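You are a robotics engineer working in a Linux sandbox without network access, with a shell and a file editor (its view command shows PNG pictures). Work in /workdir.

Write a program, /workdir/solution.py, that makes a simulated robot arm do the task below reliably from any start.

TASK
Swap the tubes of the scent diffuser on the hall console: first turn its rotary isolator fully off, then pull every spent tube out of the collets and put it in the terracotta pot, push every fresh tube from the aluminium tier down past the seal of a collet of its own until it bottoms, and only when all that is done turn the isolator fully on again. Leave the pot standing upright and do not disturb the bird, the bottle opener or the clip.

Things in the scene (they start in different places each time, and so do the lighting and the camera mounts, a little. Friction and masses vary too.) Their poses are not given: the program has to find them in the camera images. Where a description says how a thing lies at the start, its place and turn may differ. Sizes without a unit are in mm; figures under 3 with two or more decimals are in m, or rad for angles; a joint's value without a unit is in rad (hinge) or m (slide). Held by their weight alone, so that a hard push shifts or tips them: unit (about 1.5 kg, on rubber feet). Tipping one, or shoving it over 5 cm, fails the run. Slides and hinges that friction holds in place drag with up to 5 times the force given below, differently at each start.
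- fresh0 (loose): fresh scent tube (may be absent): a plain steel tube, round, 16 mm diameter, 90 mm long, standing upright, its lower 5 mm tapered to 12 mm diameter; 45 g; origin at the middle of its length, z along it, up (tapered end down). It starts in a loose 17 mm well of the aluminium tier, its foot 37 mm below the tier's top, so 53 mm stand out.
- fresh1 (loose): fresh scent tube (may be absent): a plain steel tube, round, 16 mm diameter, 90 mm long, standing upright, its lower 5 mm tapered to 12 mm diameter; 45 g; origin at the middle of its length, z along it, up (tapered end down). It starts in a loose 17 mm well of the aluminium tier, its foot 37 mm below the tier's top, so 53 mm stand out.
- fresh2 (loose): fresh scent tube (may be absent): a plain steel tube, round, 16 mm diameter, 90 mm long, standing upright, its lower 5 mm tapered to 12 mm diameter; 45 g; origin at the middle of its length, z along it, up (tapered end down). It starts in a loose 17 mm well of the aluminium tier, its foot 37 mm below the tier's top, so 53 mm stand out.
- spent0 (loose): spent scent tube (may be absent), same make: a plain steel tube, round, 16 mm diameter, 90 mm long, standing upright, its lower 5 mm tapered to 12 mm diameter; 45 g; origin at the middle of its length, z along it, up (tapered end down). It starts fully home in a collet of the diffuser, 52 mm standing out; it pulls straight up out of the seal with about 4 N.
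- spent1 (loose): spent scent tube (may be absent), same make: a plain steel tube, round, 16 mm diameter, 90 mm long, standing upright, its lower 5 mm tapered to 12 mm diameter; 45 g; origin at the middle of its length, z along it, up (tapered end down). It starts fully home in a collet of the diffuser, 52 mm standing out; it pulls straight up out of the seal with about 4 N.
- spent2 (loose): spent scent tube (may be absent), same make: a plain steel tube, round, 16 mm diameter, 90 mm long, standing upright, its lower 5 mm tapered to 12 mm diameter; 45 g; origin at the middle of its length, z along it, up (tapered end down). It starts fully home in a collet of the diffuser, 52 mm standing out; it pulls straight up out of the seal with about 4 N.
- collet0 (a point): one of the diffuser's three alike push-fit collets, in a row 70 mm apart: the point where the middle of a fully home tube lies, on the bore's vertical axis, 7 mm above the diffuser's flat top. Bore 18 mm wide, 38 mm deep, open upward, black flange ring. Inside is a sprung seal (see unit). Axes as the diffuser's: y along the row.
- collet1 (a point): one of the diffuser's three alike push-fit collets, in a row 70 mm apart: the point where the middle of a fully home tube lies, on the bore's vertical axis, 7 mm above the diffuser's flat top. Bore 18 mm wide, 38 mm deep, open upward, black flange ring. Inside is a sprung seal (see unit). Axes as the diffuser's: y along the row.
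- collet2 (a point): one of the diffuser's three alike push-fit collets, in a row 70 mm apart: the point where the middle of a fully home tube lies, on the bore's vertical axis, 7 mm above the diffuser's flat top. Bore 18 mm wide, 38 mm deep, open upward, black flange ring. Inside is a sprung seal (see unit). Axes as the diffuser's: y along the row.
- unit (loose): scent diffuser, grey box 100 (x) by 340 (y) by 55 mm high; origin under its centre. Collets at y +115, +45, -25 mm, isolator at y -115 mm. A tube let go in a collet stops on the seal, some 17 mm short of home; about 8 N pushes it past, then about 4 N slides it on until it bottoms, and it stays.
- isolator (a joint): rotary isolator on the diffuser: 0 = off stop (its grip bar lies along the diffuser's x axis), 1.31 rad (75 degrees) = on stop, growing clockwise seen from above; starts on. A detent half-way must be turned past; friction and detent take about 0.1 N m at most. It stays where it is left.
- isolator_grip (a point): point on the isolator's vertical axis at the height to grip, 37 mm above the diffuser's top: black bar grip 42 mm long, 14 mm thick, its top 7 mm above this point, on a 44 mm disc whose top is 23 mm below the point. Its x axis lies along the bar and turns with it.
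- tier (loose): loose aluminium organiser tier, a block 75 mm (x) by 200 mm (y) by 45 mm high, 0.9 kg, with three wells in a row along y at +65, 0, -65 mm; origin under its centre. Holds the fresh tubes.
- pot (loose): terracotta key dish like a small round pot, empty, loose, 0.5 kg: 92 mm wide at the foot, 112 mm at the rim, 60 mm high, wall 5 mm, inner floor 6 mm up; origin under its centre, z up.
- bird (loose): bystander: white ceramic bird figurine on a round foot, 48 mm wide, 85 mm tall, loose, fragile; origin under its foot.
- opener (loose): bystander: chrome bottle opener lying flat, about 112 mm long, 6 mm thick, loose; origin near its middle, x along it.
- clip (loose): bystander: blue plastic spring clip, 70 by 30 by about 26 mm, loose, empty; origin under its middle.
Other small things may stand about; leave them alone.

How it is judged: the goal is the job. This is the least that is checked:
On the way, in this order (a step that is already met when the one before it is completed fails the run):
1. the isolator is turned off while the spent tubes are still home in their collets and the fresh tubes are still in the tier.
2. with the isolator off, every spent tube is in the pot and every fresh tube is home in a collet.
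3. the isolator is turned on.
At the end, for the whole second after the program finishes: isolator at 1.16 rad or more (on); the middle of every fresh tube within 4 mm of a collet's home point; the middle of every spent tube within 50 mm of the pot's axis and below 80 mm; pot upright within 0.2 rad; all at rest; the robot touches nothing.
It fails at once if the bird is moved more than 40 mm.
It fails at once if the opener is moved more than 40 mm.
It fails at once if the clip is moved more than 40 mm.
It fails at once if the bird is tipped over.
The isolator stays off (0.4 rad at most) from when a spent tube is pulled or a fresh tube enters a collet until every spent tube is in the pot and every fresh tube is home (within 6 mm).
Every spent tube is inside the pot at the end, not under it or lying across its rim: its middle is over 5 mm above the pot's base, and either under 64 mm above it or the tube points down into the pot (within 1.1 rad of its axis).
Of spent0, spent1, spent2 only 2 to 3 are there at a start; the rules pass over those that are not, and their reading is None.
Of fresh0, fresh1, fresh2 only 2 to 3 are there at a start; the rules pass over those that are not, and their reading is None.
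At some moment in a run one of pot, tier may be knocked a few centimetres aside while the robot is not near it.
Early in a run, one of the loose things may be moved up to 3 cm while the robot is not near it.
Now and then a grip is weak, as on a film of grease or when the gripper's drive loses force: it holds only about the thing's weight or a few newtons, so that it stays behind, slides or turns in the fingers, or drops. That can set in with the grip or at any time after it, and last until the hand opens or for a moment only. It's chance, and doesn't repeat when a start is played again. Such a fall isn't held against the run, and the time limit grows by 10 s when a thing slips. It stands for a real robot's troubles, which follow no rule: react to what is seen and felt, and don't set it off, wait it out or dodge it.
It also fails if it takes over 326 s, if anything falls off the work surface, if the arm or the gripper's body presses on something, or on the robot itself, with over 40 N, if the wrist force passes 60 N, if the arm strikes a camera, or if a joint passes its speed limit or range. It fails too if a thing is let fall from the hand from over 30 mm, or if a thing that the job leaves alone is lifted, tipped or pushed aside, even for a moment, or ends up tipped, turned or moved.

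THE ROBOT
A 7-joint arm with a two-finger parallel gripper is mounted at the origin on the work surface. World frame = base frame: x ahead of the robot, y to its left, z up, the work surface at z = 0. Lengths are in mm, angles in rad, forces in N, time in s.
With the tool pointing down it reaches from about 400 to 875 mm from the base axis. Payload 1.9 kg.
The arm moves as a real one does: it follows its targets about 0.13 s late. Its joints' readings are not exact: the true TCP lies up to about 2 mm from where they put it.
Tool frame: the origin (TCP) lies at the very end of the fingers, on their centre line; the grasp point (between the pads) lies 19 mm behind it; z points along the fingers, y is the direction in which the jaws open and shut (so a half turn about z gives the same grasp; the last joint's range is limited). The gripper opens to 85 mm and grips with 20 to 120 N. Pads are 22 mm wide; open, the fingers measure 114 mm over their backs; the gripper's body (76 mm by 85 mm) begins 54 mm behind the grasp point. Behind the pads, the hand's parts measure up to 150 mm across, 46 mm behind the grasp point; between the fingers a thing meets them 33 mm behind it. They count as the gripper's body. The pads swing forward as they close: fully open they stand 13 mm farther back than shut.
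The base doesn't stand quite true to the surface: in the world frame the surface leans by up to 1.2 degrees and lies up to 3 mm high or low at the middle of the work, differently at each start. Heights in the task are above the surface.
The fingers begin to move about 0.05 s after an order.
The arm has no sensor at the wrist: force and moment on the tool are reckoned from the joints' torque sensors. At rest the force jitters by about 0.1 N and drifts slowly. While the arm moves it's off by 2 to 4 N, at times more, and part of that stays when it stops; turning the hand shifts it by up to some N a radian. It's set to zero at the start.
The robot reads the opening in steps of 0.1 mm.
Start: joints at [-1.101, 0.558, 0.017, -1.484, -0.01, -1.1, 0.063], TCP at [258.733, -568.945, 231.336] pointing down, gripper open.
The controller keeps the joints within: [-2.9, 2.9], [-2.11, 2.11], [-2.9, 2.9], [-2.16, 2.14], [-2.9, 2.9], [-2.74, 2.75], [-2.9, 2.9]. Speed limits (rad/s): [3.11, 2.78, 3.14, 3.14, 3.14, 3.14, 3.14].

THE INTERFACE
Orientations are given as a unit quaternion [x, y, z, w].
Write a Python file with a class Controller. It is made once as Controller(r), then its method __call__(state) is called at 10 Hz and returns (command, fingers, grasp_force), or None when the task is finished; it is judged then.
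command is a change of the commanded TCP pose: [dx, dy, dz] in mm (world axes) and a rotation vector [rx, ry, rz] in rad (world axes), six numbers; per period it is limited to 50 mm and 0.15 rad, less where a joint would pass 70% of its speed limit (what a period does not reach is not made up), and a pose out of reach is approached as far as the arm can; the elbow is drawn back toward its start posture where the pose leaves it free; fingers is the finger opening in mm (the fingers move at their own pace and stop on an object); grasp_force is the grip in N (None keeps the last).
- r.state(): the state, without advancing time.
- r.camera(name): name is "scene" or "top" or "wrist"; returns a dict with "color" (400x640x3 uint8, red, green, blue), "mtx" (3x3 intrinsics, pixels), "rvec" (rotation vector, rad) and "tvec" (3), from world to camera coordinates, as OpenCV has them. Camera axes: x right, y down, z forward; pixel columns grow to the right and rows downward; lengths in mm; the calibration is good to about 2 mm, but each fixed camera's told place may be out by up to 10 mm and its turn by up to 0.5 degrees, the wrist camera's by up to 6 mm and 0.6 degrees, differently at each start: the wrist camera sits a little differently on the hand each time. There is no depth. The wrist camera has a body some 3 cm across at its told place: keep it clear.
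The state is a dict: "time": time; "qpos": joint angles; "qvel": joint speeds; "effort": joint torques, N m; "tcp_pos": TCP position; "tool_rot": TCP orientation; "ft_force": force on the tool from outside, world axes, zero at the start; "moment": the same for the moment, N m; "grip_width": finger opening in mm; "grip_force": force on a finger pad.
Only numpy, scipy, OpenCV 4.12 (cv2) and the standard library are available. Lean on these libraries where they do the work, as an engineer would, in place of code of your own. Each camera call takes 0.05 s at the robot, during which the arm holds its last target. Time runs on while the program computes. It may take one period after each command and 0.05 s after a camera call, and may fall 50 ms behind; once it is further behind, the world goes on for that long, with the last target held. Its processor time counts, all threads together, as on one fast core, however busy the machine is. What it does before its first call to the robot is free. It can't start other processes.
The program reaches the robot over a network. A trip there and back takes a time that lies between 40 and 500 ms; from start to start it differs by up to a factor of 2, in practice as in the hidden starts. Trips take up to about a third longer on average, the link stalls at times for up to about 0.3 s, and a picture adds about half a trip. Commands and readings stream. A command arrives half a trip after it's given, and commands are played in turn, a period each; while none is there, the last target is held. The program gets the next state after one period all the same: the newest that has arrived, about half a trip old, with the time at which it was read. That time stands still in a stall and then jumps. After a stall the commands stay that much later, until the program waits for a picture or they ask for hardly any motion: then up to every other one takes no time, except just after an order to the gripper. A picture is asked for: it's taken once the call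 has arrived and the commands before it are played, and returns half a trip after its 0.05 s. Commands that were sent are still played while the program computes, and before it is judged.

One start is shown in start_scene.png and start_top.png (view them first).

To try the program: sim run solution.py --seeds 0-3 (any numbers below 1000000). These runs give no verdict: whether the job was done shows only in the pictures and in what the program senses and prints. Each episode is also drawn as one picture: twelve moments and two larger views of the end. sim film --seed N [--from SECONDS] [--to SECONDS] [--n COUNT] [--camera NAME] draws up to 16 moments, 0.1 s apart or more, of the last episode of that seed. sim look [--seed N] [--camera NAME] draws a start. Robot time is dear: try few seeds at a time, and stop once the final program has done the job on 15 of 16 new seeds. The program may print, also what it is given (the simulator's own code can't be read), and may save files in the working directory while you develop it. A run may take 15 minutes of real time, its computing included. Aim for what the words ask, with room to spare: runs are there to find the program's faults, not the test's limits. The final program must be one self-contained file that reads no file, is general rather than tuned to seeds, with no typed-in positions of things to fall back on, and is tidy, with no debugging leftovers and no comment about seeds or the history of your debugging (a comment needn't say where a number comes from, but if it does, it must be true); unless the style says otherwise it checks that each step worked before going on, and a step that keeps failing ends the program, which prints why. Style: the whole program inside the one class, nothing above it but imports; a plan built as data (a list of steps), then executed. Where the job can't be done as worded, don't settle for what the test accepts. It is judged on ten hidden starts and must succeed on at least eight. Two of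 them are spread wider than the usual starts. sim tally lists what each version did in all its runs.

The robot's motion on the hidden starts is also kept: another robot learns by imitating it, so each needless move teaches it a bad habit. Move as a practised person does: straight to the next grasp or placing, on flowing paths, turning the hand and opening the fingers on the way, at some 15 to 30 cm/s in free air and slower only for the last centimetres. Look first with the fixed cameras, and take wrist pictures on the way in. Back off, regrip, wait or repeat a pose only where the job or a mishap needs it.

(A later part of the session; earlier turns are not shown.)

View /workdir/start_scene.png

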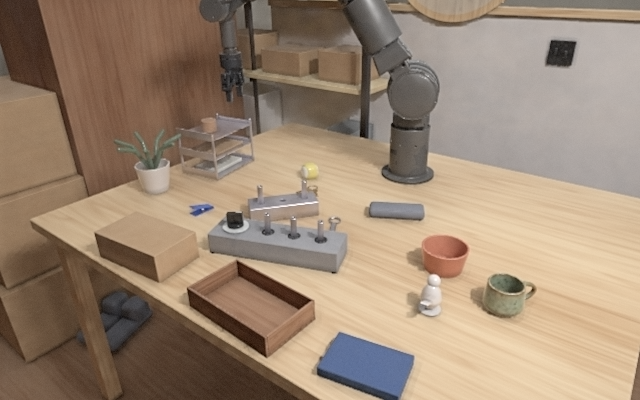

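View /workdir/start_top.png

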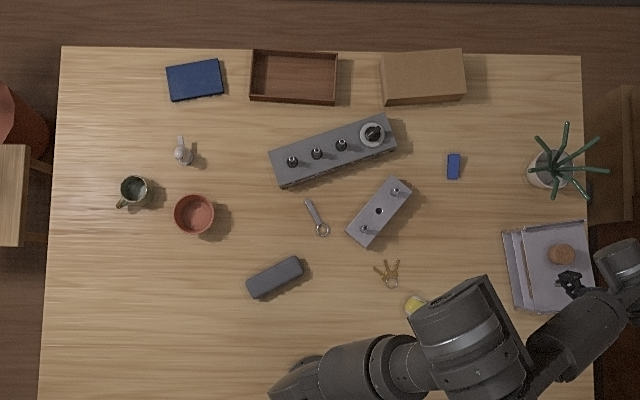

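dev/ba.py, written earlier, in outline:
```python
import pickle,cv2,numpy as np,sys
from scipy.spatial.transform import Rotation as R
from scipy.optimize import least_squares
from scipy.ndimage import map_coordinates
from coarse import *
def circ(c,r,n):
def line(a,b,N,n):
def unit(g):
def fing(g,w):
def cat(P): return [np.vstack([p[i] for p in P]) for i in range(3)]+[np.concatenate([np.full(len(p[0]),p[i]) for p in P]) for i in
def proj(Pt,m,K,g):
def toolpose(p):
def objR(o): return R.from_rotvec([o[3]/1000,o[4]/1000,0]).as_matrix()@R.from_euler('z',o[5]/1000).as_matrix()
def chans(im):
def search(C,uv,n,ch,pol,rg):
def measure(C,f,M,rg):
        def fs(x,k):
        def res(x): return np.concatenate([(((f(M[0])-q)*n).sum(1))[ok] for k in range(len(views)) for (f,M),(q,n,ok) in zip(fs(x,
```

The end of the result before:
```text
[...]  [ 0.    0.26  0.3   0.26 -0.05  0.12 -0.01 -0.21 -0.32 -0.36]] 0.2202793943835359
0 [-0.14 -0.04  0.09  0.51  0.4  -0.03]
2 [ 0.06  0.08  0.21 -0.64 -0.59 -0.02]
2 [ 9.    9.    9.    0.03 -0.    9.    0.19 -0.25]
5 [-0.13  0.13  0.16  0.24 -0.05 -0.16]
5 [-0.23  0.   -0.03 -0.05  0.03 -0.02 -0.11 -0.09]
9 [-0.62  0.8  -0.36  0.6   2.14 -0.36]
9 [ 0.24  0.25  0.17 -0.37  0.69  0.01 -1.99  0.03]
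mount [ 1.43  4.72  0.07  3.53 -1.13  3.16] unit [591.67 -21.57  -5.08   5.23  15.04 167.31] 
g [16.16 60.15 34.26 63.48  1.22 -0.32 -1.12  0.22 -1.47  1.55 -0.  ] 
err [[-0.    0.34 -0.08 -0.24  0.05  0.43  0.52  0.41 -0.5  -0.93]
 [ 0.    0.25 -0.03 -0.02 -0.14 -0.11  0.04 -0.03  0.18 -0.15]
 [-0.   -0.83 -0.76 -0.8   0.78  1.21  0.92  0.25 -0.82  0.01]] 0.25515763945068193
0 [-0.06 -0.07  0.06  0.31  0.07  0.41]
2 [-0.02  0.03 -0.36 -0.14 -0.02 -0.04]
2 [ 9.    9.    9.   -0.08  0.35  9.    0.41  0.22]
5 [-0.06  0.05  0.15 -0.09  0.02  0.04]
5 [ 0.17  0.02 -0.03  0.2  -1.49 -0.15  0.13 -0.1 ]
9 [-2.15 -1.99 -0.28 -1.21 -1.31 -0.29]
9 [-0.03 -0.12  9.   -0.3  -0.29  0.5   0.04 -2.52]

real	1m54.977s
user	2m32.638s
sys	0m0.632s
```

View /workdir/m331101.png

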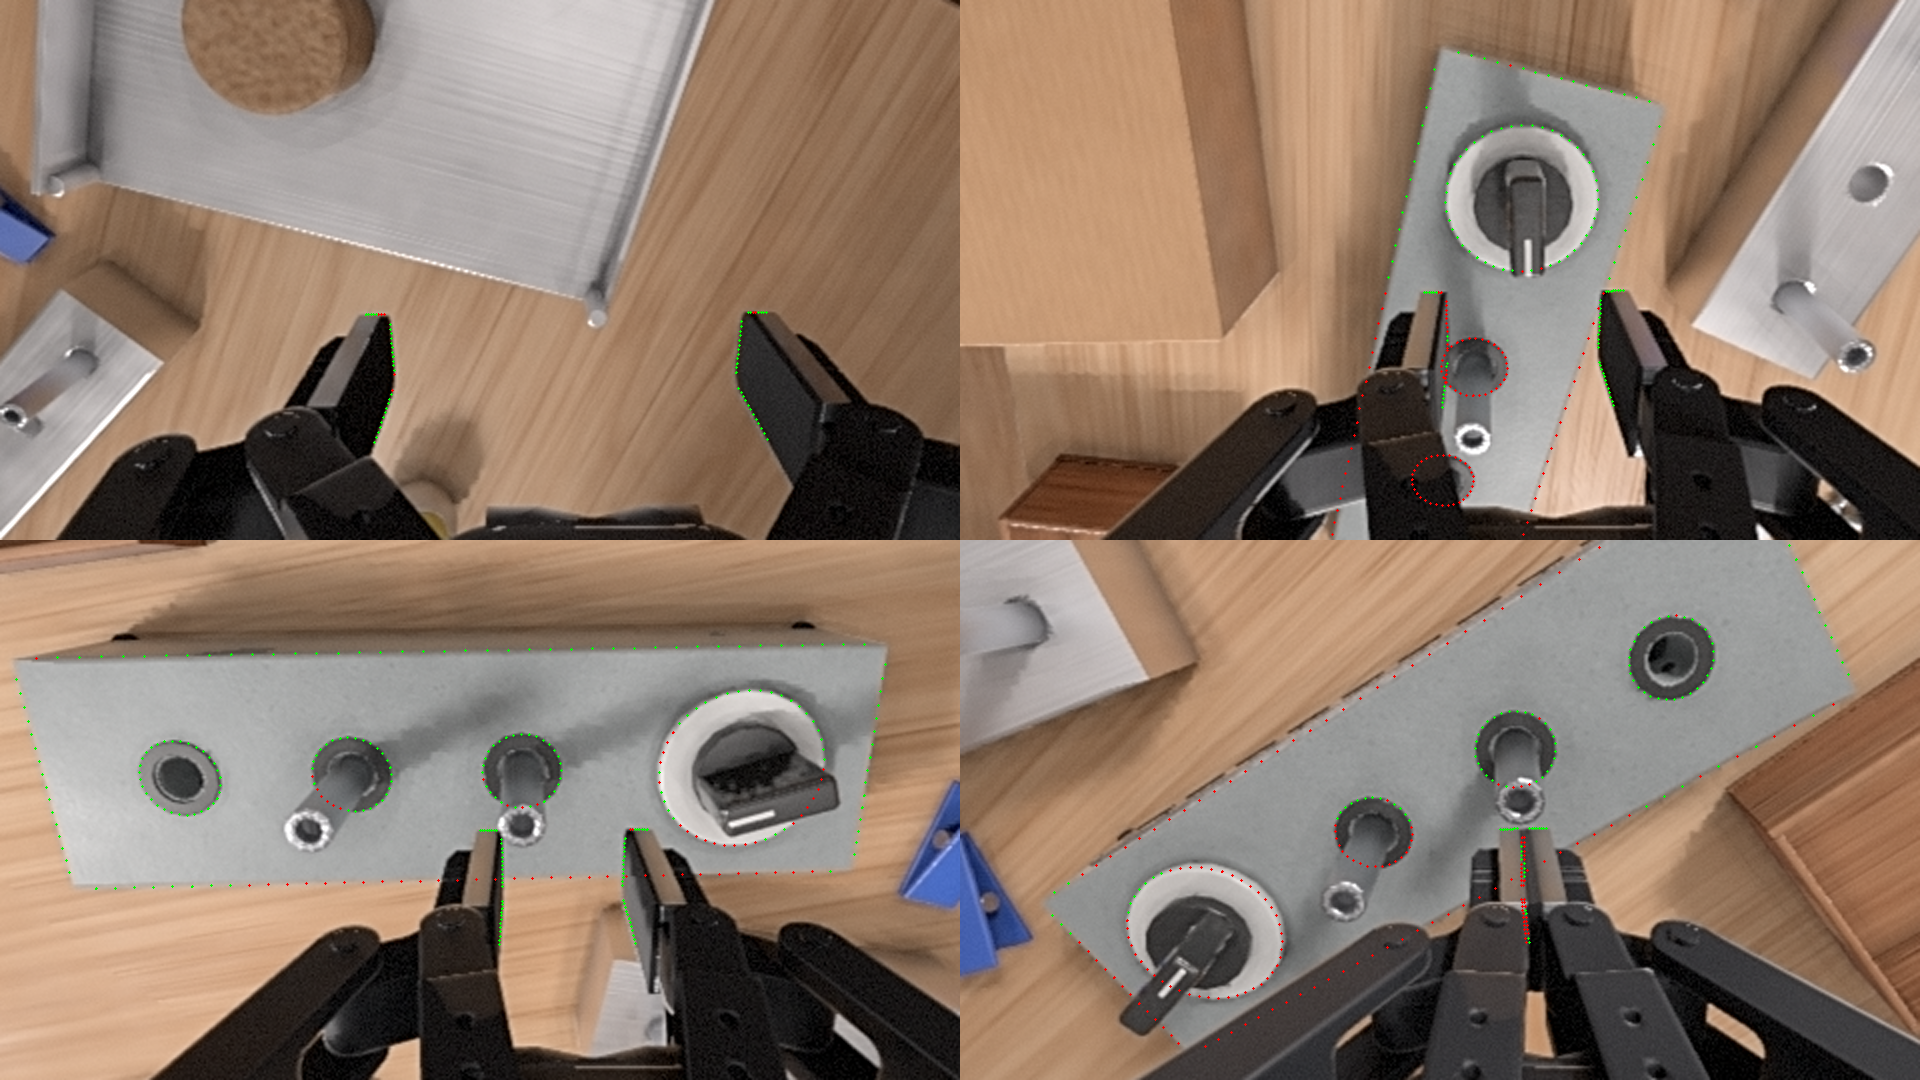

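```bash
cd /workdir; cat > dev/ba2.py <<'E'
import ba
from ba import *
def chans(im):
    f=im.astype(np.float32);return f
def search(C,uv,n,ch,pol,rg):
    s=np.arange(-rg-2,rg+2.01,.5);q=uv[:,None]+s[None,:,None]*n[:,None];t=(n[:,::-1]*[1,-1])[:,None]
    v=sum(cv2.remap(C,(q+k*t).astype(np.float32),None,cv2.INTER_LINEAR,borderMode=cv2.BORDER_REPLICATE) for k in(-1,0,1))/3+8
    lum=v.mean(2);warm=4*(v[...,0]-v[...,2])/v.sum(2)
    dl=(lum[:,5:-3]-lum[:,3:-5])/lum[:,3:-3].mean(1,keepdims=True);dw=warm[:,5:-3]-warm[:,3:-5];wide=warm[:,8:]-warm[:,:-8]
    gr=np.where(ch[:,None]==0,dl*pol[:,None],np.hypot(dl,dw)*np.clip(wide/.12,0,1));s=s[4:-4]
    k=(gr*np.exp(-.5*(s/rg)**2))[:,1:-1].argmax(1)+1;i=np.arange(len(k));a,b,c=gr[i,k-1],gr[i,k],gr[i,k+1]
    return s[k]+.5*np.clip(.5*(a-c)/np.minimum(a-2*b+c,-1e-6),-1,1),b
ba.search=search
G0=np.array([16,56,34,60,0,0,-.5,0.2,0,0,0.])
runs=[];x0=[G0];sig=[np.array([2,2,3,2,2,1,1,.5,2,1,1])];xi=[G0]
for id,m,o in((331101,[3.61,-2.87,.91,-2.15,9.42,4.69],[675.64,-135.17,1,12,-1,-159.3]),(983713,[1.43,4.72,.07,3.5,-1.1,3.2],[591.67,-21.57,-2,5,15,167.3])):
    log,pics=pickle.load(open(f'data/fly_{id}.pkl','rb'))
    views=[(p,st['grip_width'],chans(p['color']),toolpose(p),t) for t,p,st in pics[1:11]];runs.append(views)
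    x0.append(np.r_[np.zeros(6),o[:2],0,0,0,o[5],np.zeros(60)]);xi.append(np.r_[m,o,np.zeros(60)]);sig.append(np.r_[[4]*3,[6]*3,20,20,4,15,15,100,np.tile([.4,.4,.4,1,1,1],10)])
x0,sig,x=map(np.concatenate,(x0,sig,xi))
import functools
@functools.lru_cache(999)
def mod(g,w): return cat(fing(g,w)) if w>=0 else cat(unit(g))
def fs(x,j,k):
    p,w,C,(T,t),tag=runs[j][k];g=x[:11];y=x[11+72*j:];m,o,e=y[:6],y[6:12],y[12+6*k:18+6*k];Ro=objR(o);T=T@R.from_rotvec(e[3:]/1000).as_matrix()
    return [(lambda P:proj(P,m,p['mtx'],g),mod(tuple(g),w))]+([(lambda P:proj((P@Ro.T+o[:3]+e[:3]-t)@T,m,p['mtx'],g),mod(tuple(g),-1))] if k else [])
idx=[(j,k) for j in(0,1) for k in range(10)]
for rg in(4,3,2,2):
    obs={(j,k):[measure(runs[j][k][2],f,M,rg) for f,M in fs(x,j,k)] for j,k in idx}
    for j,k in idx:
        if k: q=obs[j,k][1][0];obs[j,k][1][2][:]&=q[:,1]<np.maximum(240,240+(abs(q[:,0]-330)-90)*.5)
        if runs[j][k][1]<20: obs[j,k][0][2][:]=False
    def res(x): return np.concatenate([(((f(M[0])-q)*n).sum(1))[ok] for j,k in idx for (f,M),(q,n,ok) in zip(fs(x,j,k),obs[j,k])])
    r=res(x);J=np.array([(res(x+1e-2*e)-r)*100 for e in np.eye(len(x))]).T;dx=0*x
    for i in range(10):
        w=1/(1+((r+J@dx)/.4)**2)/.5**2;H=J.T@(w[:,None]*J)+np.diag(sig**-2.)
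        dx=np.linalg.solve(H,-J.T@(w*r)-(x-x0)/sig**2)
    x=x+dx
print('g',x[:11],np.sqrt(np.diag(np.linalg.inv(H)))[:11],np.median(abs(res(x))))
for j in(0,1):
    y=x[11+72*j:83+72*j];print(y[:6],y[6:12]);print(y[12:].reshape(-1,6).T)
for j,k in idx:
    print(j,k,*[np.array([np.median((((f(M[0])-q)*n).sum(1))[ok&(M[5]==i)]) if (ok&(M[5]==i)).any() else 9 for i in range(M[5].max()+1)]) for (f,M),(q,n,ok) in zip(fs(x,j,k),obs[j,k])])
E
time OMP_NUM_THREADS=1 python3 dev/ba2.py
```

```text
[  76.8    -6.4  -142.59] [-235.77 -236.65 1558.22] [ 90.02 -17.24  -0.03]
g [16.27 56.05 33.75 60.18  0.19  0.75 -1.16  0.18 -0.4   0.15  0.  ] [0.02 0.09 0.03 0.1  0.07 0.28 0.03 0.02 1.41 0.03 1.  ] 0.1883407127734828
[ 3.37 -2.75  0.97 -1.78  8.94  5.38] [ 675.57 -135.08    1.24   12.74   -1.37 -160.49]
[[ 0.    0.04  0.03  0.02 -0.26 -0.06  0.05  0.12  0.15 -0.09]
 [ 0.    0.48  0.08 -0.04 -0.09 -0.25 -0.23 -0.22  0.04  0.23]
 [ 0.   -0.01  0.12  0.16 -0.17  0.23  0.14 -0.17 -0.12 -0.15]
 [ 0.   -0.12 -0.04 -0.03  0.42 -0.02 -0.21 -0.27  0.   -0.12]
 [ 0.    0.48 -0.03 -0.04  0.09  0.24 -0.19 -0.22 -0.08 -0.19]
 [ 0.    0.29  0.05  0.19  0.19 -0.36 -0.46 -0.03  0.31  0.13]]
[ 2.62  4.19 -0.16 -1.26  1.75  2.79] [591.33 -22.09  -1.55   0.64  17.62 167.36]
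[[ 0.    0.    0.04 -0.05 -0.07  0.13  0.22  0.28 -0.01 -0.54]
 [ 0.    0.41 -0.15 -0.27 -0.13 -0.06 -0.07  0.03  0.21  0.03]
 [ 0.   -0.1   0.06  0.13  0.13  0.12 -0.02 -0.12 -0.25  0.02]
 [ 0.   -0.21  0.01  0.15  0.27  0.03 -0.69 -0.01  0.09  0.09]
 [ 0.    0.36 -0.13 -0.13 -0.06  0.14  0.17 -0.12  0.07 -0.09]
 [ 0.    0.29 -0.13 -0.17  0.68  0.34  0.    0.49  0.09 -1.45]]
0 0 [-0.1   0.02  0.1   0.29  0.12 -0.16]
0 1 [-0.09 -0.19  0.18 -0.5  -0.05 -0.06] [ 9.    9.    9.    0.05  0.19  9.    0.14 -0.15]
0 2 [-0.02 -0.05 -0.22 -0.53 -0.4   0.  ] [ 9.    9.    9.    0.07  0.04  9.    0.03 -0.24]
0 3 [-0.02 -0.04 -0.25 -0.48 -0.57  0.09] [ 9.    9.    9.    0.1   0.04  9.   -0.01 -0.27]
0 4 [ 0.04  0.24 -0.16 -0.08 -0.17  0.02] [-0.46 -0.21 -0.16  0.02  0.37  9.    0.02 -0.47]
0 5 [-0.01  0.43  0.18  0.34  0.08 -0.1 ] [-0.13 -0.01  0.07 -0.1   0.21 -0.13 -0.21 -0.19]
0 6 [-0.04  0.17  0.13  0.34  0.11 -0.09] [ 0.01  0.11 -0.2   0.    0.39 -0.31  0.02 -0.06]
0 7 [-0.02  0.15  0.15  0.35  0.11 -0.1 ] [ 0.11 -0.01 -0.29  0.02  0.19 -0.2  -0.07  9.  ]
0 8 [9 9 9 9 9 9] [ 0.34  0.13  9.    9.    0.08 -0.08  0.03  9.  ]
0 9 [9 9 9 9 9 9] [ 0.12  0.21  0.12 -0.07  1.01 -0.05 -1.26 -0.19]
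1 0 [ 0.02 -0.06 -0.01  0.23  0.01  0.21]
1 1 [-0.01 -0.06 -0.06  0.09 -0.04 -0.33] [ 9.    9.    0.03 -0.02  0.1   9.    0.92 -0.  ]
1 2 [-0.02 -0.08 -0.47 -0.12 -0.06 -0.12] [ 9.    9.    9.   -0.04  0.22  9.    0.95 -0.09]
1 3 [-0.08 -0.08 -0.42 -0.24 -0.13 -0.27] [ 9.    9.    9.   -0.02  0.2   9.    1.13 -0.1 ]
1 4 [-0.08 -0.24  0.65 -0.41 -0.06 -0.9 ] [-0.06  0.   -0.19 -0.1   0.02  0.03  1.3  -0.04]
1 5 [-0.04 -0.03  0.07 -0.12 -0.01  0.02] [-0.02  0.01  0.01 -0.13 -0.14  0.06  1.01  0.09]
1 6 [ 0.04 -0.   -0.02 -0.15  0.05  0.06] [-0.01  0.13 -0.08 -0.01 -0.14  0.06 -0.02  0.16]
1 7 [ 0.11  0.02  0.02 -0.23 -0.01  0.02] [ 0.09  0.05 -0.16  0.03 -0.07  0.07  1.01  9.  ]
1 8 [9 9 9 9 9 9] [ 0.15 -0.07  9.    9.    0.03  0.01  1.37  9.  ]
1 9 [9 9 9 9 9 9] [-0.01  0.1   9.    0.59 -0.32  0.1  -1.44 -0.08]

real	0m9.826s
user	0m8.428s
sys	0m0.554s
```

```bash
cd /workdir; cat > solution.py <<'E'
import cv2
import numpy as np
from scipy.spatial.transform import Rotation


class Controller:
    """Swaps the tubes of the scent diffuser. Units: mm, rad, N, s."""

    # The things, each in its own frame.
    SIZE = {"unit": (100, 340), "tier": (75, 200), "pot": (112, 112)}
    TOP = {"unit": 55, "tier": 45, "pot": 60}
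    SOCKET_Y = {"unit": (-25, 45, 115), "tier": (-65, 0, 65)}
    SOCKET_FLOOR = {"unit": 17, "tier": 8}
    TUBE, POT_FLOOR, POT_SPOTS = 90, 6, (-26, 0, 26)
    ISOLATOR_Y, OFF, ON = -115, 0.0, 1.31

    # The hand. The wrist camera's told mount is in the tool frame.
    MOUNT_POS = np.array([76.8, -6.4, -142.59])
    MOUNT_ROT = Rotation.from_rotvec([-0.23577, -0.23665, 1.55822]).as_matrix()
    OVERLAP, OPEN, GRIP = 30, 36, 60
    FAST, SLOW, ACCEL, PERIOD = 280, 60, 700, 0.1
    CARRY_Z, CLEAR_Z = 200, 135

    # The estimate: camera shift and turn, the surface's slopes and height, then x, y, z, yaw of each thing.
    SLOT = {"unit": 9, "tier": 13, "pot": 17}

    def __init__(self, r):
        cv2.setNumThreads(1)
        self.r = r
        self.script = self.run()
        self.fingers, self.force, self.speed = 85, self.GRIP, 0.0
        self.x = np.zeros(21)
        self.cov = np.diag(np.r_[[4] * 3, [0.006] * 3, 0.012, 0.012, 3, [15, 15, 0.7, 0.1] * 3] ** 2.0)
        self.standing = {}
        self.in_pot = 0

    def __call__(self, state):
        self.state = state
        try:
            return next(self.script), self.fingers, self.force
        except StopIteration:
            return None
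        except RuntimeError as why:
            print("Stopped:", why)
            return None

    def run(self):
        self.survey()
        yield from self.turn_isolator(self.OFF)
        for i in range(3):
            if (yield from self.pick("unit", i)):
                yield from self.discard()
        k = 0
        for i in range(3):
            if (yield from self.pick("tier", i)):
                yield from self.insert(2 - k)
                k += 1
        yield from self.turn_isolator(self.ON)
        yield from self.glide((self.pos + [0, 0, 70], self.FAST))
        yield from self.settle()

    # ------------------------------------------------------------------ steps

    def survey(self):
        view = self.picture("top")
        self.pos = self.r.state()["tcp_pos"].copy()
        self.rot = Rotation.from_quat(self.r.state()["tool_rot"])
        self.middle = np.zeros(2)
        taken = None
        for name in self.SIZE:
            turns = [0] if name == "pot" else np.radians(np.arange(-90, 90, 6))
            score, xy, yaw = self.search(view, name, np.array([500, 0]), (400, 550), turns, 6, taken)
            self.x[self.SLOT[name]:][:4] = *xy, 0, yaw
            taken = "unit"
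        self.middle = self.x[9:11].copy()
        self.yaw = self.x[12]
        self.fit(self.picture("wrist"), None)

    def turn_isolator(self, goal):
        start = self.ON + self.OFF - goal
        axis = lambda z: self.point("unit", 0, self.ISOLATOR_Y, z)
        hand = lambda angle: self.down(self.x[12] - angle)
        self.fingers = 44
        yield from self.approach(axis(self.CLEAR_Z + 25), hand(start))
        self.look("unit")
        yield from self.glide((axis(self.CLEAR_Z), self.FAST, hand(start)), (axis(100), 150), (axis(77), 80))
        yield from self.close(30)
        yield from self.glide((axis(77), 200, hand(goal + 0.03 * np.sign(goal - start))))
        yield from self.settle()
        yield from self.release()
        self.picture("wrist")
        self.yaw = self.x[12]

    def pick(self, name, i):
        if self.standing.get(name, [1, 1, 1])[i] is None:
            return False
        y = self.SOCKET_Y[name][i]
        top = self.SOCKET_FLOOR[name] + self.TUBE
        yield from self.approach(self.point(name, 0, y, top + 50), self.down(self.yaw))
        view = self.look(name)
        self.standing[name] = [self.tube_top(view, name, k, [0]) for k in range(3)]
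        if self.standing[name][i] is None:
            return False
        yield from self.glide((self.point(name, 0, y, top + 25), self.FAST, self.down(self.yaw)), (self.point(name, 0, y, top), 150),
                              (self.point(name, 0, y, top - self.OVERLAP), 100))
        yield from self.close(self.GRIP)
        self.picture("wrist")
        self.foot = self.rot.inv().apply(self.point(name, 0, y, top - self.TUBE) - self.state["tcp_pos"])
        self.foot[1] = 0
        return True

    def discard(self):
        spot = lambda z: (self.point("pot", 0, 0, z) + self.rot.apply([self.POT_SPOTS[self.in_pot], 0, 0])
                          - self.rot.apply(self.foot))
        yield from self.approach(spot(self.CARRY_Z - 70), self.down(self.yaw), loaded=True)
        self.look("pot")
        yield from self.glide((spot(100), self.FAST), (spot(35), 180), (spot(self.POT_FLOOR), 80))
        yield from self.settle()
        yield from self.release(28)
        self.picture("wrist")
        self.in_pot += 1

    def insert(self, i):
        foot = lambda z: self.point("unit", 0, self.SOCKET_Y["unit"][i], z) - self.rot.apply(self.foot)
        yield from self.approach(foot(self.CARRY_Z - 70), self.down(self.yaw), loaded=True, short=20)
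        self.look("unit")
        yield from self.glide((foot(110), self.FAST, self.down(self.yaw)), (foot(75), 150), (foot(62), 60))
        yield from self.settle()
        self.picture("wrist")
        base = self.state["ft_force"][2]
        yield from self.glide((foot(8), 25), stop=lambda: self.state["ft_force"][2] - base > 18)
        yield from self.settle()
        yield from self.release()
        self.picture("wrist")

    # ------------------------------------------------------------------ motion

    def approach(self, goal, rot, loaded=False, short=50):
        """Rise clear, then fly to where the wrist picture is taken, a little short of goal."""
        level = max(self.height(self.pos), self.CARRY_Z if loaded else self.CLEAR_Z + 15)
        up = self.pos + self.normal() * (level - self.height(self.pos))
        gap = up - goal
        spot = goal + gap * min(0.5, short / max(np.linalg.norm(gap), 1))
        legs = [(self.pos + self.normal() * 42, 110)] if loaded else []
        yield from self.glide(*legs, (up, self.FAST), (spot, self.FAST, rot), end_speed=100)

    def glide(self, *legs, end_speed=0.0, stop=None):
        """Follow legs (point, speed[, orientation]) with rounded corners; true if stop() cut it short."""
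        lever, origin = 220, self.rot
        knots, speeds = [np.r_[self.pos, 0, 0, 0]], []
        for point, speed, *rot in legs:
            knot = np.r_[point, lever * (rot[0] * origin.inv()).as_rotvec() if rot else knots[-1][3:]]
            if np.linalg.norm(knot - knots[-1]) > 0.05:
                knots.append(knot)
                speeds.append(speed)
        if not speeds:
            return False
        path, limit = [knots[0]], [speeds[0]]
        u = np.linspace(0, 1, 25)[1:, None]
        for k, speed in enumerate(speeds):
            a, b, c = knots[k], knots[k + 1], knots[min(k + 2, len(speeds))]
            before, after = np.linalg.norm(b - a), np.linalg.norm(c - b)
            cut = min(50, 0.95 * np.linalg.norm(b - path[-1]), after * 0.6)
            enter = b - (b - a) * cut / before
            path += list(path[-1] + u * (enter - path[-1]))
            limit += [speed] * len(u)
            if after:
                leave = b + (c - b) * cut / after
                bend = np.linalg.norm((c - b) / after - (b - a) / before)
                path += list((1 - u) ** 2 * enter + 2 * u * (1 - u) * b + u ** 2 * leave)
                limit += list(np.minimum(np.where(u[:, 0] < 0.5, speed, speeds[k + 1]),
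                                         np.sqrt(1.5 * self.ACCEL * cut / max(bend, 1e-3))))
        path = np.array(path)
        s = np.r_[0, np.cumsum(np.linalg.norm(np.diff(path, axis=0), axis=1))]
        v2, gain = np.array(limit, float) ** 2, 2 * self.ACCEL * s
        v2[0], v2[-1] = min(v2[0], self.speed ** 2), min(v2[-1], end_speed ** 2)
        v2 = np.minimum(np.minimum.accumulate(v2 - gain) + gain, np.minimum.accumulate((v2 + gain)[::-1])[::-1] - gain)
        v = np.sqrt(np.maximum(v2, 1))
        t = np.r_[0, np.cumsum(2 * np.diff(s) / (v[1:] + v[:-1]))]
        for now in np.linspace(0, t[-1], int(np.ceil(t[-1] / self.PERIOD)) + 1)[1:]:
            if stop and stop():
                self.speed = 0.0
                return True
            knot = np.array([np.interp(now, t, column) for column in path.T])
            yield self.command(knot[:3], Rotation.from_rotvec(knot[3:] / lever) * origin)
        self.speed = end_speed
        return False

    def command(self, pos, rot):
        change = np.r_[pos - self.pos, (rot * self.rot.inv()).as_rotvec()]
        self.pos, self.rot = pos, rot
        return change

    def settle(self):
        for tick in range(12):
            yield np.zeros(6)
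            if tick and np.abs(self.state["qvel"]).max() < 0.02:
                return

    def close(self, force):
        yield np.zeros(6)
        self.fingers, self.force = 0, force
        for _ in range(20):
            yield np.zeros(6)
            if self.state["grip_force"] > 0.5 * force:
                return

    def release(self, width=OPEN):
        self.fingers = width
        for _ in range(15):
            yield np.zeros(6)
            if self.state["grip_width"] > 20:
                return

    # ------------------------------------------------------------------ the scene as estimated

    def frame(self, name, x=None):
        """Rotation matrix and origin of a thing."""
        x = self.x if x is None else x
        px, py, dz, yaw = x[self.SLOT[name]:][:4]
        lean = cv2.Rodrigues(np.array([x[7], -x[6], 0]))[0]
        z = x[8] + x[6:8] @ ([px, py] - self.middle) + dz
        return lean @ cv2.Rodrigues(np.array([0, 0, yaw]))[0], np.array([px, py, z])

    def point(self, name, *local):
        rot, origin = self.frame(name)
        return rot @ local + origin

    def normal(self):
        return self.frame("unit")[0][:, 2]

    def height(self, point):
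        return (point - self.frame("unit")[1]) @ self.normal()

    def down(self, yaw):
        """The tool square to the surface, the camera on the side that yaw points to."""
        return Rotation.from_rotvec([self.x[7], -self.x[6], 0]) * Rotation.from_euler("xz", [np.pi, yaw])

    # ------------------------------------------------------------------ vision

    def picture(self, camera):
        view = dict(self.r.camera(camera), camera=camera)
        view["width"] = self.r.state()["grip_width"]
        view["rot"] = cv2.Rodrigues(np.asarray(view["rvec"], float))[0].T
        view["pos"] = -view["rot"] @ view["tvec"]
        view["free"] = np.full(view["color"].shape[:2], 255, np.uint8)
        if camera == "wrist":
            view["tool_rot"] = view["rot"] @ self.MOUNT_ROT.T
            view["tool_pos"] = view["pos"] - view["tool_rot"] @ self.MOUNT_POS
            half = view["width"] / 2
            side = np.array([[12, half + 10, 2], [14, half + 18, -10], [18, half + 24, -34],
                             [18, half + 38, -38], [30, 85, -85], [-30, 85, -100]])
            outline = self.project(view, self.from_tool(view, np.r_[side, side[::-1] * [1, -1, 1]]))
            cv2.fillPoly(view["free"], [np.int32(outline)], 0)
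        return view

    @staticmethod
    def from_tool(view, points):
        return points @ view["tool_rot"].T + view["tool_pos"]

    def camera_pose(self, view, x=None):
        x = self.x if x is None else x
        if view["camera"] != "wrist":
            return view["rot"], view["pos"]
        return view["rot"] @ cv2.Rodrigues(x[3:6])[0], view["pos"] + view["tool_rot"] @ x[:3]

    def project(self, view, points, x=None):
        rot, pos = self.camera_pose(view, x)
        rays = (points - pos) @ rot @ view["mtx"].T
        return rays[..., :2] / rays[..., 2:]

    @staticmethod
    def sample(image, pixels):
        flat = pixels.reshape(len(pixels), -1, 2).astype(np.float32)
        values = cv2.remap(image, flat, None, cv2.INTER_LINEAR)
        return values.reshape(pixels.shape[:-1] + image.shape[2:]).astype(np.float32)

    @staticmethod
    def warmth(color):
        return (color[..., 0] - color[..., 2]) / (color.sum(-1) + 12)

    @staticmethod
    def redness(color):
        return (color[..., 0] - color[..., 1:].max(-1)) / (color.sum(-1) + 12)

    def search(self, view, name, centre, reach, turns, step, taken=None):
        """Best (score, xy, yaw) for a thing's outline within reach of centre, in a plan view of its top."""
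        size = np.array(self.SIZE[name])
        n = int((np.hypot(*size) / 2 + 18) / step)
        rows, columns = (np.arange(-n - r // step, n + r // step + 1) * step for r in reach)
        grid = np.stack(np.meshgrid(rows + centre[0], columns + centre[1], [self.TOP[name]], indexing="ij"), -1)[:, :, 0]
        grid = grid.astype(float)
        grid[..., 2] += self.x[8] + (grid[..., :2] - self.middle) @ self.x[6:8]
        pixels = self.project(view, grid)
        color, seen = self.sample(view["color"], pixels), self.sample(view["free"], pixels) > 254
        if name == "pot":
            wood = np.median(self.redness(np.float32(view["color"][::8, ::8])))
            mask = np.clip((self.redness(color) - wood - 0.025) / 0.04, 0, 1)
        else:
            wood = np.percentile(self.warmth(np.float32(view["color"][::8, ::8])), 65)
            mask = np.clip((0.65 * wood - abs(self.warmth(color))) / (0.25 * wood), 0, 1)
        if taken:
            rot, origin = self.frame(taken)
            mask[(abs((grid - origin) @ rot)[..., :2] < np.array(self.SIZE[taken]) / 2 + 5).all(-1)] = 0
        mask = np.float32((2 * mask - 1) * seen)
        u, v = np.meshgrid(*[np.arange(-n, n + 1) * step] * 2, indexing="ij")
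        best = (-np.inf,)
        for yaw in turns:
            c, s = np.cos(yaw), np.sin(yaw)
            out = np.maximum(abs(c * u + s * v) - size[0] / 2, abs(c * v - s * u) - size[1] / 2)
            if name == "pot":
                out = np.hypot(u, v) - size[0] / 2
            kernel = np.float32(np.clip(-out / step, -1, 1) * (abs(out + 6) < 22))
            scores = cv2.matchTemplate(mask, kernel / abs(kernel).sum(), cv2.TM_CCORR)
            _, score, _, (j, i) = cv2.minMaxLoc(scores)
            best = max(best, (score, tuple(grid[i + n, j + n, :2]), yaw))
        return best

    def look(self, name):
        """Take a wrist picture and update the thing's pose from it."""
        view = self.picture("wrist")
        k = self.SLOT[name]
        turns = self.x[k + 3] + (np.zeros(1) if name == "pot" else np.arange(-8, 9) * 0.04)
        score, xy, yaw = self.search(view, name, self.x[k:k + 2], (75, 75), turns, 3)
        self.fit(view, name, np.r_[xy, yaw])
        return view

    @staticmethod
    def circle(centre, radius, count, kind, weight):
        """Edge points as rows: place, outward direction, tangent, kind of edge, weight."""
        a = np.arange(count) * 2 * np.pi / count
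        out = np.c_[np.cos(a), np.sin(a), 0 * a]
        return np.c_[centre + radius * out, out, np.cross([0, 0, 1], out), np.tile([kind, weight], (count, 1))]

    @staticmethod
    def line(a, b, out, count, kind, weight):
        along = np.subtract(b, a) / np.linalg.norm(np.subtract(b, a))
        return np.c_[np.linspace(a, b, count), np.tile(np.r_[out, along, kind, weight], (count, 1))]

    DARK, BRIGHT, GREY, RED = range(4)

    def edges(self, name):
        (a, b), z = np.array(self.SIZE[name]) / 2, self.TOP[name]
        if name == "pot":
            return self.circle([0, 0, z], a, 60, self.RED, 0.1)
        parts = []
        for s in (1, -1):
            parts += [self.line([s * a, 4 - b, z], [s * a, b - 4, z], [s, 0, 0], 36, self.GREY, 0.2),
                      self.line([4 - a, s * b, z], [a - 4, s * b, z], [0, s, 0], 18, self.GREY, 0.4)]
        if name == "unit":
            parts += [self.circle([0, y, z + 1], 16.25, 32, self.DARK, 1) for y in self.SOCKET_Y[name]]
            parts += [self.circle([0, self.ISOLATOR_Y, z + 5], 33.75, 48, self.BRIGHT, 1)]
        return np.vstack(parts)

    def pad_edges(self, width):
        """The pads' outline in the tool frame; they swing on links 57.5 mm long."""
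        z, x, parts = np.sqrt(57.5 ** 2 - (width / 2 - 5.7) ** 2) - 57.2, 9.85, []
        for s in (1, -1):
            y = s * (width / 2 + 0.2)
            parts += [self.line([2 - x, y, z], [x - 2, y, z], [0, 0, 1], 12, self.DARK, 0.5),
                      self.line([-x, y, z - 2], [-x, y, z - 22], [-1, 0, 0], 12, self.DARK, 0.5),
                      self.line([x, y + s, z], [x, y + 6 * s, z], [0, 0, 1], 8, self.DARK, 0.5)]
        return np.vstack(parts)

    def find_edges(self, view, pixels, normals, kind, reach):
        """Offset along each normal to the best edge of its kind, and that edge's contrast."""
        s = np.arange(-reach - 2, reach + 2.1, 0.5)
        ray = pixels[:, None] + s[:, None] * normals[:, None]
        beside = (normals[:, ::-1] * [1, -1])[:, None]
        color = sum(self.sample(view["color"], ray + k * beside) for k in (-1, 0, 1)) / 3
        light = color.mean(-1) + 8
        tint = 4 * np.where(kind[:, None] == self.RED, -self.redness(color), self.warmth(color))
        d_light = (light[:, 5:-3] - light[:, 3:-5]) / light[:, 3:-3].mean(1, keepdims=True)
        d_tint = np.hypot(d_light, tint[:, 5:-3] - tint[:, 3:-5]) * np.clip((tint[:, 8:] - tint[:, :-8]) / 0.12, 0, 1)
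        contrast = np.choose(kind[:, None], [d_light, -d_light, d_tint, d_tint])
        s = s[4:-4]
        k = (contrast * np.exp(-0.5 * (s / reach) ** 2))[:, 1:-1].argmax(1) + 1
        a, b, c = (contrast[np.arange(len(k)), k + d] for d in (-1, 0, 1))
        return s[k] + np.clip(0.25 * (a - c) / np.minimum(a - 2 * b + c, -1e-6), -0.5, 0.5), b

    def fit(self, view, name, guess=None):
        """Kalman update from the edges of a thing and of the open pads; returns the share of edges that match."""
        pads = self.pad_edges(view["width"])[:None if view["width"] > 25 else 0]
        body = self.edges(name) if name else pads[:0]
        model = np.r_[pads, body]
        on_body = np.arange(len(model)) >= len(pads)

        def pixels(x, shift=0.0):
            points = model[:, :3] + shift
            rot, origin = self.frame(name or "unit", x)
            return self.project(view, np.r_[self.from_tool(view, points[~on_body]), points[on_body] @ rot.T + origin], x)

        x, loose, tight = self.x.copy(), self.cov.copy(), self.cov.copy()
        if name:
            place = self.SLOT[name] + np.array([0, 1, 3])
            x[place] = guess
            loose[place, place] += np.array([30, 30, 0.3]) ** 2
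            tight[place, place] += np.array([0.5, 0.5, 0.003]) ** 2
        for reach in (8, 5, 3, 2) if name else (16, 12, 8, 5, 3, 2):
            at = pixels(x)
            normals = (pixels(x, 0.1 * model[:, 6:9]) - at)[:, ::-1] * [1, -1]
            normals *= np.sign(((pixels(x, 0.1 * model[:, 3:6]) - at) * normals).sum(1, keepdims=True))
            normals /= np.linalg.norm(normals, axis=1, keepdims=True) + 1e-12
            offset, contrast = self.find_edges(view, at, normals, model[:, 9].astype(int), reach)
            seen = ~on_body | (self.sample(view["free"], at) > 254)
            trust = model[:, 10] * (seen & (contrast > 0.04))
            jac = np.array([((pixels(x + 1e-4 * e) - at) * normals).sum(1) * 1e4 for e in np.eye(len(x))]).T
            error, scale = offset + jac @ (x - self.x), max(reach / 5, 0.4)
            change, prior = x - self.x, np.linalg.inv(loose)
            for _ in range(5):
                weight = trust / (1 + ((error - jac @ change) / scale) ** 2) / (1.5 * scale) ** 2
                info = jac.T @ (weight[:, None] * jac)
                change = np.linalg.solve(prior + info, jac.T @ (weight * error))
            x = self.x + change
        share = np.mean(((abs(error - jac @ change) < 1) & (trust > 0))[seen & (on_body == bool(name))])
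        if name and np.abs(change[place] * [1, 1, 100]).max() < 1.5:
            prior = np.linalg.inv(tight)
        self.cov = np.linalg.inv(prior + info)
        self.x = self.x + self.cov @ jac.T @ (weight * error)
        return share

    def tube_top(self, view, name, i, rises):
        """The place (in the thing's frame) of the top of a tube standing in a socket, or None."""
        rot, origin = self.frame(name)
        lean = np.arange(-2.5, 2.6, 0.5)
        places = np.stack(np.meshgrid(lean, lean, rises), -1).reshape(-1, 3)
        places += [0, self.SOCKET_Y[name][i], self.SOCKET_FLOOR[name] + self.TUBE]
        rings = np.array([self.circle([0, 0, 0], radius, 16, 0, 0)[:, :3] for radius in (3.2, 6.2)])
        light = np.log(self.sample(view["color"], self.project(view, (places[:, None, None] + rings) @ rot.T + origin)).mean(-1) + 10)
        scores = np.sort(light[:, 1] - light[:, 0], axis=1)[:, :12].mean(1)
        self.top_score = scores.max()
        return places[scores.argmax()] if scores.max() > 0.2 else None
E
cat > dev/wrap.py <<'E'

import pickle as _pk
_Base = Controller
class Controller(_Base):
    def __init__(s, r):
        super().__init__(r); s._log=[]; s._views=[]; s._id=None
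    def picture(s, camera):
        v=super().picture(camera)
        if s._id is None: s._id=int(v['color'].sum()%1000000); print('id',s._id)
        s._views.append((s.r.state()['time'],v,s.x.copy(),getattr(s,'middle',None))); return v
    def fit(s, view, name, *a, **k):
        o=super().fit(view,name,*a,**k)
        j=s.SLOT.get(name,0)
        print('%.1f #%d fit'%(s.state['time'],len(s._views)-1),name,np.round(o,2),np.round(s.x[j:j+4],2),np.round(s.x[:3],1),np.round(s.x[3:8]*1000,1),np.round(s.x[8],1)); return o
    def tube_top(s,view,name,i,*a):
        o=super().tube_top(view,name,i,*a); print('   top',name,i,o,round(float(s.top_score),2)); return o
    def __call__(s, st):
        o=super().__call__(st)
        s._log.append((st,s.pos.copy(),s.rot.as_quat(),s.fingers))
        if o is None: _pk.dump((s._log,s._views),open('/workdir/data/run_%d.pkl'%s._id,'wb'))
        return o
E
cat > dev/replay0.py <<'E'
import sys,pickle,time,numpy as np
np.set_printoptions(suppress=True,linewidth=200)
exec(open('solution.py').read()+open('dev/wrap.py').read())
for id in(331101,983713):
    log,pics=pickle.load(open(f'data/fly_{id}.pkl','rb'))
    class Rb:
        k=-1
        def camera(s,n): s.k+=1; return pics[s.k][1]
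        def state(s): return pics[s.k][2]
    c=Controller(Rb());c.state=log[0][0];t=time.process_time();c.survey();print(c.x[9:],time.process_time()-t)
    for tag,_,_ in pics[2:-1]:
        n={'iso':'unit','col':'unit'}.get(tag,tag);t=time.process_time();v=c.look(n)
        if n!='pot' and tag!='iso':[c.tube_top(v,n,i,[0]) for i in range(3)]
    print(time.process_time()-t)
E
OMP_NUM_THREADS=1 python3 dev/replay0.py
```

```text
id 331101
0.0 #1 fit None 1.0 [ 2.68 -1.8   2.17  0.  ] [ 2.7 -1.8  2.2] [1.4 3.3 6.1 0.  0. ] 0.0
[ 680.         -138.            0.           -0.20943951  500.         -264.            0.           -0.41887902  440.          156.            0.            0.        ] 0.1697733159999999
0.0 #2 fit unit 0.93 [ 676.77 -136.26    0.05   -0.16] [ 2.8 -1.9  2. ] [ 1.1  3.3  5.7  1.1 -2.2] 0.9
0.0 #3 fit unit 0.97 [ 676.54 -136.68    0.04   -0.16] [ 2.8 -2.   2. ] [ 1.1  4.3  5.6  3.5 -4.3] 0.7
0.0 #4 fit unit 1.0 [ 676.51 -136.78    0.04   -0.16] [ 2.9 -2.   2. ] [ 0.7  4.1  5.9  4.5 -4.8] 0.7
0.0 #5 fit unit 0.85 [ 676.06 -135.12    0.1    -0.16] [ 3.  -2.4  2.2] [-0.8  6.5  5.6  2.2 11.3] 1.9
0.0 #6 fit unit 0.91 [ 676.16 -134.99    0.11   -0.16] [ 3.  -2.2  2.2] [-0.4  5.7  5.8  1.4 14.2] 1.9
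   top unit 0 [  0.  -24.5 107. ] 0.88
   top unit 1 [  0.  45. 107.] 1.09
   top unit 2 None 0.0
0.0 #7 fit unit 0.88 [ 676.22 -135.11    0.1    -0.16] [ 2.9 -2.4  2.2] [-0.2  6.6  5.6  1.3 14. ] 1.8
   top unit 0 [  0.  -24.5 107. ] 0.93
   top unit 1 [  0.   45.5 107. ] 1.01
   top unit 2 None 0.0
0.0 #8 fit unit 0.89 [ 676.35 -135.15    0.09   -0.16] [ 2.9 -2.6  2.2] [-0.3  7.7  5.5  1.4 13. ] 1.7
   top unit 0 [  0. -24. 107.] 0.8
   top unit 1 [  0.   45.5 107. ] 0.95
   top unit 2 None 0.01
0.0 #9 fit unit 0.93 [ 675.73 -134.83    0.09   -0.16] [ 3.1 -2.6  2.4] [-2.1  7.9  5.6 -0.3 12.8] 1.7
   top unit 0 [ -0.5 -24.  107. ] 0.72
   top unit 1 [ -0.5  45.5 107. ] 0.9
   top unit 2 [  0.5 117.5 107. ] 1.21
0.0 #10 fit unit 0.74 [ 675.3  -134.85    0.09   -0.16] [ 3.2 -2.6  2.5] [-2.6  8.   5.6 -0.4 12.6] 1.6
   top unit 0 [ -1. -24. 107.] 0.73
   top unit 1 [ -1.  45. 107.] 0.84
   top unit 2 None 0.0
0.0 #11 fit pot 0.62 [430.52 160.88  -0.09   0.  ] [ 3.1 -2.6  2.5] [-2.4  8.1  5.5  0.1 12.5] 1.5
0.0 #12 fit tier 0.67 [ 494.14 -265.79    0.29   -0.36] [ 3.2 -2.6  2.5] [-2.7  8.2  5.5 -0.6 12.5] 1.8
   top tier 0 [  0.5 -64.   98. ] 0.84
   top tier 1 None -0.0
   top tier 2 [ 0.5 65.5 98. ] 1.0
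0.0 #13 fit tier 0.75 [ 494.27 -266.29    0.3    -0.36] [ 3.1 -2.6  2.6] [-2.7  8.3  5.4 -0.4 12.4] 1.8
   top tier 0 [  0.5 -64.5  98. ] 0.85
   top tier 1 None 0.01
   top tier 2 [ 0. 65. 98.] 1.22
0.0 #14 fit tier 0.9 [ 494.39 -265.9     0.25   -0.36] [ 3.1 -2.6  2.6] [-2.7  8.3  5.3 -0.2 12.4] 1.7
   top tier 0 [  1. -64.  98.] 0.84
   top tier 1 None 0.0
   top tier 2 [ 0.5 65.5 98. ] 0.95
0.08297254799999987
id 983713
0.0 #1 fit None 1.0 [2.11 4.17 1.37 0.  ] [2.1 4.2 1.4] [0.1 2.3 3.3 0.  0. ] 0.0
[ 584.           -6.            0.            0.20943951  440.         -144.            0.           -0.31415927  428.          180.            0.            0.        ] 0.15097213700000012
0.0 #2 fit unit 1.0 [592.11 -22.32  -0.04   0.17] [2.3 4.2 1.4] [-1.2  2.2  3.3  0.4 -2. ] -0.8
0.0 #3 fit unit 0.9 [592.3  -23.17  -0.05   0.17] [2.1 4.2 1.2] [ 0.4  2.2  3.2 -0.5 -4.4] -1.0
0.0 #4 fit unit 0.96 [592.4  -23.25  -0.06   0.17] [2.1 4.2 1.2] [ 0.2  1.7  3.3 -1.8 -5.5] -1.1
0.0 #5 fit unit 0.88 [591.6  -22.45  -0.03   0.17] [2.4 4.  1.4] [ -1.7   3.1   2.8 -15.3  -0.9] -0.6
0.0 #6 fit unit 0.84 [591.64 -22.46  -0.04   0.17] [2.3 3.9 1.3] [ -1.3   3.8   2.7 -18.7  -1.7] -0.7
   top unit 0 [  0. -25. 107.] 0.67
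   top unit 1 [  0.5  45.  107. ] 0.83
   top unit 2 None 0.0
0.0 #7 fit unit 0.86 [591.72 -22.36  -0.04   0.17] [2.3 3.9 1.3] [ -1.1   3.9   2.6 -20.3  -2. ] -0.7
   top unit 0 [  0.5 -24.5 107. ] 0.61
   top unit 1 [  0.5  45.  107. ] 0.68
   top unit 2 None -0.0
0.0 #8 fit unit 0.85 [591.87 -22.24  -0.04   0.17] [2.3 3.9 1.3] [ -1.2   3.6   2.7 -20.8  -1.9] -0.6
   top unit 0 [  0.5 -24.5 107. ] 0.6
   top unit 1 [  0.5  45.5 107. ] 0.67
   top unit 2 None 0.07
0.0 #9 fit unit 0.91 [591.3  -21.89  -0.04   0.17] [2.5 3.9 1.4] [ -2.5   3.7   2.8 -21.8  -2.3] -0.7
   top unit 0 [  2.  -24.5 107. ] 0.34
   top unit 1 [  0.  46. 107.] 0.28
   top unit 2 None 0.08
0.0 #10 fit unit 0.73 [590.57 -21.96  -0.04   0.17] [2.6 3.9 1.5] [ -3.2   3.5   2.9 -21.5  -2.2] -0.7
   top unit 0 [  0.  -24.5 107. ] 0.52
   top unit 1 [ -0.5  42.5 107. ] 0.41
   top unit 2 None -0.0
0.0 #11 fit pot 0.76 [435.32 166.42  -0.11   0.  ] [2.5 3.9 1.5] [ -3.1   3.6   2.8 -21.2  -2.2] -0.8
0.0 #12 fit tier 0.57 [ 448.98 -162.54   -0.21   -0.35] [2.5 3.9 1.5] [ -2.9   3.5   2.8 -20.5  -2. ] -1.0
   top tier 0 [  0.5 -64.   98. ] 0.54
   top tier 1 [ 0.5  0.5 98. ] 0.51
   top tier 2 [ 0. 65. 98.] 0.67
0.0 #13 fit tier 0.72 [ 450.05 -163.34   -0.3    -0.35] [2.4 3.9 1.5] [ -2.4   3.7   2.6 -19.8  -2. ] -1.1
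   top tier 0 [ -0.5 -64.5  98. ] 0.64
   top tier 1 [-0.5  0.5 98. ] 0.79
   top tier 2 [-0.5 65.  98. ] 0.94
0.0 #14 fit tier 0.71 [ 448.43 -162.06   -0.34   -0.36] [2.5 3.9 1.5] [ -2.5   3.8   2.5 -19.6  -2. ] -1.2
   top tier 0 [  2.5 -64.5  98. ] 0.43
   top tier 1 [ 1.5  0.5 98. ] 0.55
   top tier 2 [ 1. 65. 98.] 0.59
0.08390329800000007
```

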